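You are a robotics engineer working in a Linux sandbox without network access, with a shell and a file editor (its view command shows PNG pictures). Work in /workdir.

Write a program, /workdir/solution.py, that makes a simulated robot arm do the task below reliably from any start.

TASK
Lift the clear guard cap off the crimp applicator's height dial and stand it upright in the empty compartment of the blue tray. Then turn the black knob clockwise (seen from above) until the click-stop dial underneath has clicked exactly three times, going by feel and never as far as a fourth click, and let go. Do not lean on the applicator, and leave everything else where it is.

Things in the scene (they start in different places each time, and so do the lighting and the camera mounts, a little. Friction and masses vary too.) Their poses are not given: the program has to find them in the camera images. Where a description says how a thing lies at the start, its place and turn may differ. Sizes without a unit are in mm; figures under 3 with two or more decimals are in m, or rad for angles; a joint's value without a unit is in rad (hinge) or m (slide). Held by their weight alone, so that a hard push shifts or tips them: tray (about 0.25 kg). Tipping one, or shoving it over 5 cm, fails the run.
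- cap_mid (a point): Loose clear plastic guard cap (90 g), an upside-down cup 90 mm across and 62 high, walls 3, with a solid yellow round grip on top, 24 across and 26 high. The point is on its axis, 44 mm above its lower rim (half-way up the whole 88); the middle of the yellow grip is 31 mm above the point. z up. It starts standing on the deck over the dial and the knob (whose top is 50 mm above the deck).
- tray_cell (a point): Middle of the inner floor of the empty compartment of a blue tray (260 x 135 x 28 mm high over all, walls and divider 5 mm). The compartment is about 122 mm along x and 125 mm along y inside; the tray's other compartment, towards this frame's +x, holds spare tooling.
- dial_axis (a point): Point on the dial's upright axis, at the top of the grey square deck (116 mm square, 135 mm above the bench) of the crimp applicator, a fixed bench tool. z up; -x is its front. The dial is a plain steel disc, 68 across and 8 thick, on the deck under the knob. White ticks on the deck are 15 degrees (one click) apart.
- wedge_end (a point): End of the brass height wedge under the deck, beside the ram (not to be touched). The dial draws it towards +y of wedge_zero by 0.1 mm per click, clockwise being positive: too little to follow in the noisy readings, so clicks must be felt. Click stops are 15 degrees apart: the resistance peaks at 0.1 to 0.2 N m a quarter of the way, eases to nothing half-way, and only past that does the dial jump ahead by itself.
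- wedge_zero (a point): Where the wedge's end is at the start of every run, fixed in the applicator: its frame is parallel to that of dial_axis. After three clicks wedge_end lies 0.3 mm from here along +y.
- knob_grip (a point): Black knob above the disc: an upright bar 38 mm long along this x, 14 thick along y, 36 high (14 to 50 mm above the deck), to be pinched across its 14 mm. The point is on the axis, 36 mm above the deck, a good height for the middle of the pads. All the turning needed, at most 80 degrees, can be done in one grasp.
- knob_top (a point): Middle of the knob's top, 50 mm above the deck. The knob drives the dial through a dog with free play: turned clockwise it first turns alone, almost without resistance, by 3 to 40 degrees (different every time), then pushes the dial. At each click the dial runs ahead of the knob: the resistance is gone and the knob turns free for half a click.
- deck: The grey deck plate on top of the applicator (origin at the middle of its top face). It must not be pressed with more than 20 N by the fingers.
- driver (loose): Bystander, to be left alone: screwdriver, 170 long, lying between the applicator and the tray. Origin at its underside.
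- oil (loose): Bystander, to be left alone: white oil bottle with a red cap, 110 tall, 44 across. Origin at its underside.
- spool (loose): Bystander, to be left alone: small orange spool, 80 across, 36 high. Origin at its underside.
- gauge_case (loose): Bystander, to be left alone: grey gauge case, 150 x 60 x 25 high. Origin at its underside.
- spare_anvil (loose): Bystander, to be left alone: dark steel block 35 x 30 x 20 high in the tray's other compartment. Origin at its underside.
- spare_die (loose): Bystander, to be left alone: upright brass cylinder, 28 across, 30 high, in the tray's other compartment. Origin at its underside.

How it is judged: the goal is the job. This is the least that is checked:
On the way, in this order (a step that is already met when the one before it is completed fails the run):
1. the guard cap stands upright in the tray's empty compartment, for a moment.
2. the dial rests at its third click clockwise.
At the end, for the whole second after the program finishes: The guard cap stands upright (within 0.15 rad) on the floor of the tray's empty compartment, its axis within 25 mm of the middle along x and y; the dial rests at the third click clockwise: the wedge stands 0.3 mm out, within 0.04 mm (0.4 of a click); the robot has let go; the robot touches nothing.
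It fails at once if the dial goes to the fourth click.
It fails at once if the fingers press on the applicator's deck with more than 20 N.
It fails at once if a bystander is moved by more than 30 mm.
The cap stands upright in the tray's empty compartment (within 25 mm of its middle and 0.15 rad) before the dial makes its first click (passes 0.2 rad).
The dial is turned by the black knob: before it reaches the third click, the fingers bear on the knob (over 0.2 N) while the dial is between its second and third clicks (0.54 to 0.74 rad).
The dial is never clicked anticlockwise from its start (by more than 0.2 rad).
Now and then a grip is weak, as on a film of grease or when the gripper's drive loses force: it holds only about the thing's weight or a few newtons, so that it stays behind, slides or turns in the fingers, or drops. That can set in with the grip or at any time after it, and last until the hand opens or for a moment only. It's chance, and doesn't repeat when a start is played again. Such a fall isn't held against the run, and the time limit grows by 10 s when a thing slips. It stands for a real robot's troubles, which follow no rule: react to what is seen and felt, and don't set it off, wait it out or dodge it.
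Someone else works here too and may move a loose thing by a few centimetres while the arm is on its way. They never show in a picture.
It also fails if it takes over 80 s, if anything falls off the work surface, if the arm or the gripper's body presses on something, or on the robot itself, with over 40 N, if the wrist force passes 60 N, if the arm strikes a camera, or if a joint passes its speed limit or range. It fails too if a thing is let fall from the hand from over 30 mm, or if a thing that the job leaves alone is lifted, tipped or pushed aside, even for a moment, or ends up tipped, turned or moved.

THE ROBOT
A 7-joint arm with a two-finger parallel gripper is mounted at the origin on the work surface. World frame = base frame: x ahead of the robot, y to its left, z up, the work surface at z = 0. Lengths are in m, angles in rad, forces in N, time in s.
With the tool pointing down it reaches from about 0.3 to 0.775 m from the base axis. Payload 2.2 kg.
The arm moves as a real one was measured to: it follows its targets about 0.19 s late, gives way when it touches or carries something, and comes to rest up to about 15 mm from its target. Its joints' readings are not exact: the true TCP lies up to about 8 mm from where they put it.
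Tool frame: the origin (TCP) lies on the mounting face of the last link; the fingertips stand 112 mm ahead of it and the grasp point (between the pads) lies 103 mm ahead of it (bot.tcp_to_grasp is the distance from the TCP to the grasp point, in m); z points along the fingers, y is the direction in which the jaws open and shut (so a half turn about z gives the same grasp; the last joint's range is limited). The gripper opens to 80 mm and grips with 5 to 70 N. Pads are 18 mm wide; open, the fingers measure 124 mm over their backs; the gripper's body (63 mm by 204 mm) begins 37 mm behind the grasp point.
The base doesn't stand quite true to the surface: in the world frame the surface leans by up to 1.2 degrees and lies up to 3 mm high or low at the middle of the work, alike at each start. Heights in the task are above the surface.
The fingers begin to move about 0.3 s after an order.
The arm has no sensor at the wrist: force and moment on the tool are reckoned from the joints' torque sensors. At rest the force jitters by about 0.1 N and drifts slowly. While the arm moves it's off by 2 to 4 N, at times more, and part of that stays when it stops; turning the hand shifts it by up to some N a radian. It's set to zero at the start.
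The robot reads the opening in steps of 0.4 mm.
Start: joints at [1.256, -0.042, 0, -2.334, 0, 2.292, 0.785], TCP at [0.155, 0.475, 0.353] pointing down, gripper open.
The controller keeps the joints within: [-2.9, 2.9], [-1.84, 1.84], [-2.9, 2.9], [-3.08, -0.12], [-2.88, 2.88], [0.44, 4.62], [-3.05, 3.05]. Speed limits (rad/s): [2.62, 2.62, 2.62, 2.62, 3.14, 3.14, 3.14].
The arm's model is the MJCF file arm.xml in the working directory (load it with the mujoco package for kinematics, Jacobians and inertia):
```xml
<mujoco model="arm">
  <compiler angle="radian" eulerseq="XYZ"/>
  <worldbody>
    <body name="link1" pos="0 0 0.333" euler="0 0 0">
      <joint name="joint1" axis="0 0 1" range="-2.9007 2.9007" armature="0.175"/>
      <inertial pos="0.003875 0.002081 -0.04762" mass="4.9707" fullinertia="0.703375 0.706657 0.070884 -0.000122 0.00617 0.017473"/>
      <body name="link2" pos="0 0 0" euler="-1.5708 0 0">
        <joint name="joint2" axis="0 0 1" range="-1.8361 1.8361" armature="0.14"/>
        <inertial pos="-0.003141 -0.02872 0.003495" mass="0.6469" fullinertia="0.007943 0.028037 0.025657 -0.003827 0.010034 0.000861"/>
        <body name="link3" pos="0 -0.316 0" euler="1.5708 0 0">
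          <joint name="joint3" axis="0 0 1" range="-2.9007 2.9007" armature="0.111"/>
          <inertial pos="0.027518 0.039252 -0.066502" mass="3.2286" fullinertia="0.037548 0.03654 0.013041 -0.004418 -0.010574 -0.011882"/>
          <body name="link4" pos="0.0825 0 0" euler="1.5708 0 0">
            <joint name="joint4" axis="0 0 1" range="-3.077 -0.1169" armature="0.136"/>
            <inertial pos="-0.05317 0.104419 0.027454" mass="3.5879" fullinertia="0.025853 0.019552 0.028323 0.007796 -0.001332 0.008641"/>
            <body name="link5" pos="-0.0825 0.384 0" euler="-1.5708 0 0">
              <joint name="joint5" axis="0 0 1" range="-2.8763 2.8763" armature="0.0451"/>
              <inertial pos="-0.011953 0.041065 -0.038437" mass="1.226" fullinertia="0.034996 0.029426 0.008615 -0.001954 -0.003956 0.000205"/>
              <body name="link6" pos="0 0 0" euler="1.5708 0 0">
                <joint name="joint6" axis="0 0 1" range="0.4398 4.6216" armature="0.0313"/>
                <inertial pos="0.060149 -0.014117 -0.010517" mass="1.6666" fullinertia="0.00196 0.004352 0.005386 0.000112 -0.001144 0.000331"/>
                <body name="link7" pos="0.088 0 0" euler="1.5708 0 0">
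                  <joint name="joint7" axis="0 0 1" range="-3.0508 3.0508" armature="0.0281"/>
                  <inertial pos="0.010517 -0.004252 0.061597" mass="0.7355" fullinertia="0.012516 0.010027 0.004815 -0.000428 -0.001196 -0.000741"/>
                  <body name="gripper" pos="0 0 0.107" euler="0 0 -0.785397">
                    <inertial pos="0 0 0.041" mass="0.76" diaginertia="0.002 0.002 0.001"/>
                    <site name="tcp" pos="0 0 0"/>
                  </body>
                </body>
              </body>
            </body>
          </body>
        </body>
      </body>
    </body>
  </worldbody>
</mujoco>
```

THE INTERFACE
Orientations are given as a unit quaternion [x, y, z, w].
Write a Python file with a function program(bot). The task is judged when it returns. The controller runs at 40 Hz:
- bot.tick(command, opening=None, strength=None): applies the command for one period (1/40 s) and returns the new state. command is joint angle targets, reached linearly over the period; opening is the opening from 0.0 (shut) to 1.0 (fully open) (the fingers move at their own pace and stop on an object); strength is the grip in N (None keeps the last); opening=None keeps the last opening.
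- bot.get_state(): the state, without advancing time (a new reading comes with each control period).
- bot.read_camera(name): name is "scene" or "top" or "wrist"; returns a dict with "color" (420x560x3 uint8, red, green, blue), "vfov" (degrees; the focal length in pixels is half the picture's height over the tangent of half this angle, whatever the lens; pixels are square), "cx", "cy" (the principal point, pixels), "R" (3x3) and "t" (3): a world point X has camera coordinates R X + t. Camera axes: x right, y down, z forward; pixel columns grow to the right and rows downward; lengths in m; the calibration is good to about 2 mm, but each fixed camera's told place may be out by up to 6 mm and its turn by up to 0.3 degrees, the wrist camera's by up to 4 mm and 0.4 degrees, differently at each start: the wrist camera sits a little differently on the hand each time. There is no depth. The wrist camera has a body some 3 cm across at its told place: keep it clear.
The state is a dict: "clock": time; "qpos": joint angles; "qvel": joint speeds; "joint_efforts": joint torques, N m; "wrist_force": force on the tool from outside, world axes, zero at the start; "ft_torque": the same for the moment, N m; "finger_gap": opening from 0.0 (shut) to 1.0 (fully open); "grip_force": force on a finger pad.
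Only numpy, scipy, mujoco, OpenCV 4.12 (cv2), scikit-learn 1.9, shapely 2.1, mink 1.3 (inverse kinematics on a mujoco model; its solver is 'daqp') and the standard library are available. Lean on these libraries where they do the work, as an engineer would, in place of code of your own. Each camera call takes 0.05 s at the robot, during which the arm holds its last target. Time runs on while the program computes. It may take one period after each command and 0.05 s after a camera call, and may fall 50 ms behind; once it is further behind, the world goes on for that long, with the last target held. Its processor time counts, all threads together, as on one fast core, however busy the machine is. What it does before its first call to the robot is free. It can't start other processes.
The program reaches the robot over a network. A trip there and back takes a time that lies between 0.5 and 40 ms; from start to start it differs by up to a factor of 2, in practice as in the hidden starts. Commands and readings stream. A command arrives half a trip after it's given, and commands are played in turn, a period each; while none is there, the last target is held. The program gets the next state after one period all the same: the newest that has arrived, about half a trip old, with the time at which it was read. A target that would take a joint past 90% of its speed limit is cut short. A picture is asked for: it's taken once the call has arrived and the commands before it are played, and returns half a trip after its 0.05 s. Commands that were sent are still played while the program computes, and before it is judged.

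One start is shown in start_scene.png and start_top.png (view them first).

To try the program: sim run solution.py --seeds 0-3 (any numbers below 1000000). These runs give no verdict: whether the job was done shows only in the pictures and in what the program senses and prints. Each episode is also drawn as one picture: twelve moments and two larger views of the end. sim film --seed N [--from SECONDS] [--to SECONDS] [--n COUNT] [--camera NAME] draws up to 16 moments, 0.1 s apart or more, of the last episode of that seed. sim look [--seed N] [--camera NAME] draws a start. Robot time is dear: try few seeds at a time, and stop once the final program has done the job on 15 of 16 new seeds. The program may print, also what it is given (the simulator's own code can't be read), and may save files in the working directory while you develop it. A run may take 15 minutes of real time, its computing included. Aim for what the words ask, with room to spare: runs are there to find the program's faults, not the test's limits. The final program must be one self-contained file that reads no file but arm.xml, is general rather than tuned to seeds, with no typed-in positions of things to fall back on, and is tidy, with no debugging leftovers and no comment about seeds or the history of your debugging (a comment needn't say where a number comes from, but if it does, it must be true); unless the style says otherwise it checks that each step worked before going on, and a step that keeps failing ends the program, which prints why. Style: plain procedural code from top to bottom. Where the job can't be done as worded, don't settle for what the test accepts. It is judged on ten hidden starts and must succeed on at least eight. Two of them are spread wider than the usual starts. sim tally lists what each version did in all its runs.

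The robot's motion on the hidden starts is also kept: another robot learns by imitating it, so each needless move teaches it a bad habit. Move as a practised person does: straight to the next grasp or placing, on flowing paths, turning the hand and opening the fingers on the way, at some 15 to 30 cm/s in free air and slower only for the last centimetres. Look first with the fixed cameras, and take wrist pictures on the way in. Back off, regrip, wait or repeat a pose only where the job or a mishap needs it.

View /workdir/start_scene.png

View /workdir/start_top.png

```bash
cd /workdir; ls -la; sim --help; sim run --help; sim look --help; sim film --help; nproc; python -V
```

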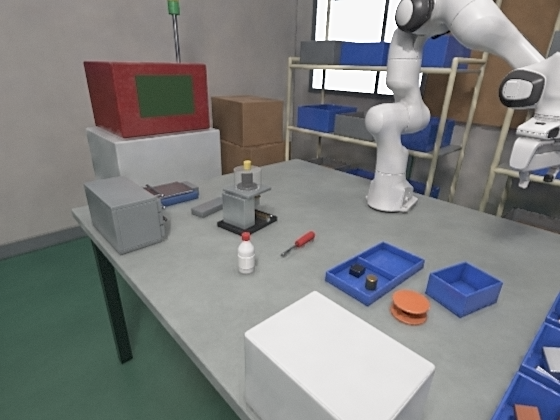

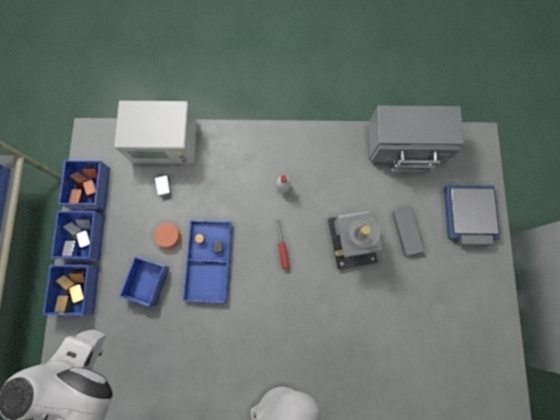

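```text
total 596
drwxr-xr-x  3 agent agent   4096 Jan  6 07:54 .
drwxr-xr-x 23 root  root    4096 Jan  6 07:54 ..
-rw-r--r--  1 agent agent   2533 Jan  1  1970 arm.xml
drwxr-xr-x  2 agent agent   4096 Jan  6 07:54 pics
-rw-r--r--  1 agent agent 305467 Jan  1  1970 start_scene.png
-rw-r--r--  1 agent agent 285794 Jan  1  1970 start_top.png
usage: sim [-h] {run,look,film,tally} ...

positional arguments:
  {run,look,film,tally}

options:
  -h, --help            show this help message and exit
usage: sim run [-h] [--seeds SEEDS] [--film] program

positional arguments:
  program

options:
  -h, --help     show this help message and exit
  --seeds SEEDS
  --film
usage: sim look [-h] [--seed SEED] [--camera CAMERA]

options:
  -h, --help       show this help message and exit
  --seed SEED
  --camera CAMERA
usage: sim film [-h] [--seed SEED] [--from START] [--to STOP] [--n N]
                [--camera CAMERA]

options:
  -h, --help       show this help message and exit
  --seed SEED
  --from START
  --to STOP
  --n N
  --camera CAMERA
4
Python 3.13.15
```

```bash
cd /workdir; for s in 1 2 3; do sim look --seed $s; done; sim look --seed 1 --camera wrist; ls pics; sim tally
```

```text
picture: /workdir/pics/look_1.png
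picture: /workdir/pics/look_2.png
picture: /workdir/pics/look_3.png
picture: /workdir/pics/look_4.png
look_1.png
look_2.png
look_3.png
look_4.png
no runs yet
```

View /workdir/pics/look_1.png

View /workdir/pics/look_2.png

View /workdir/pics/look_4.png

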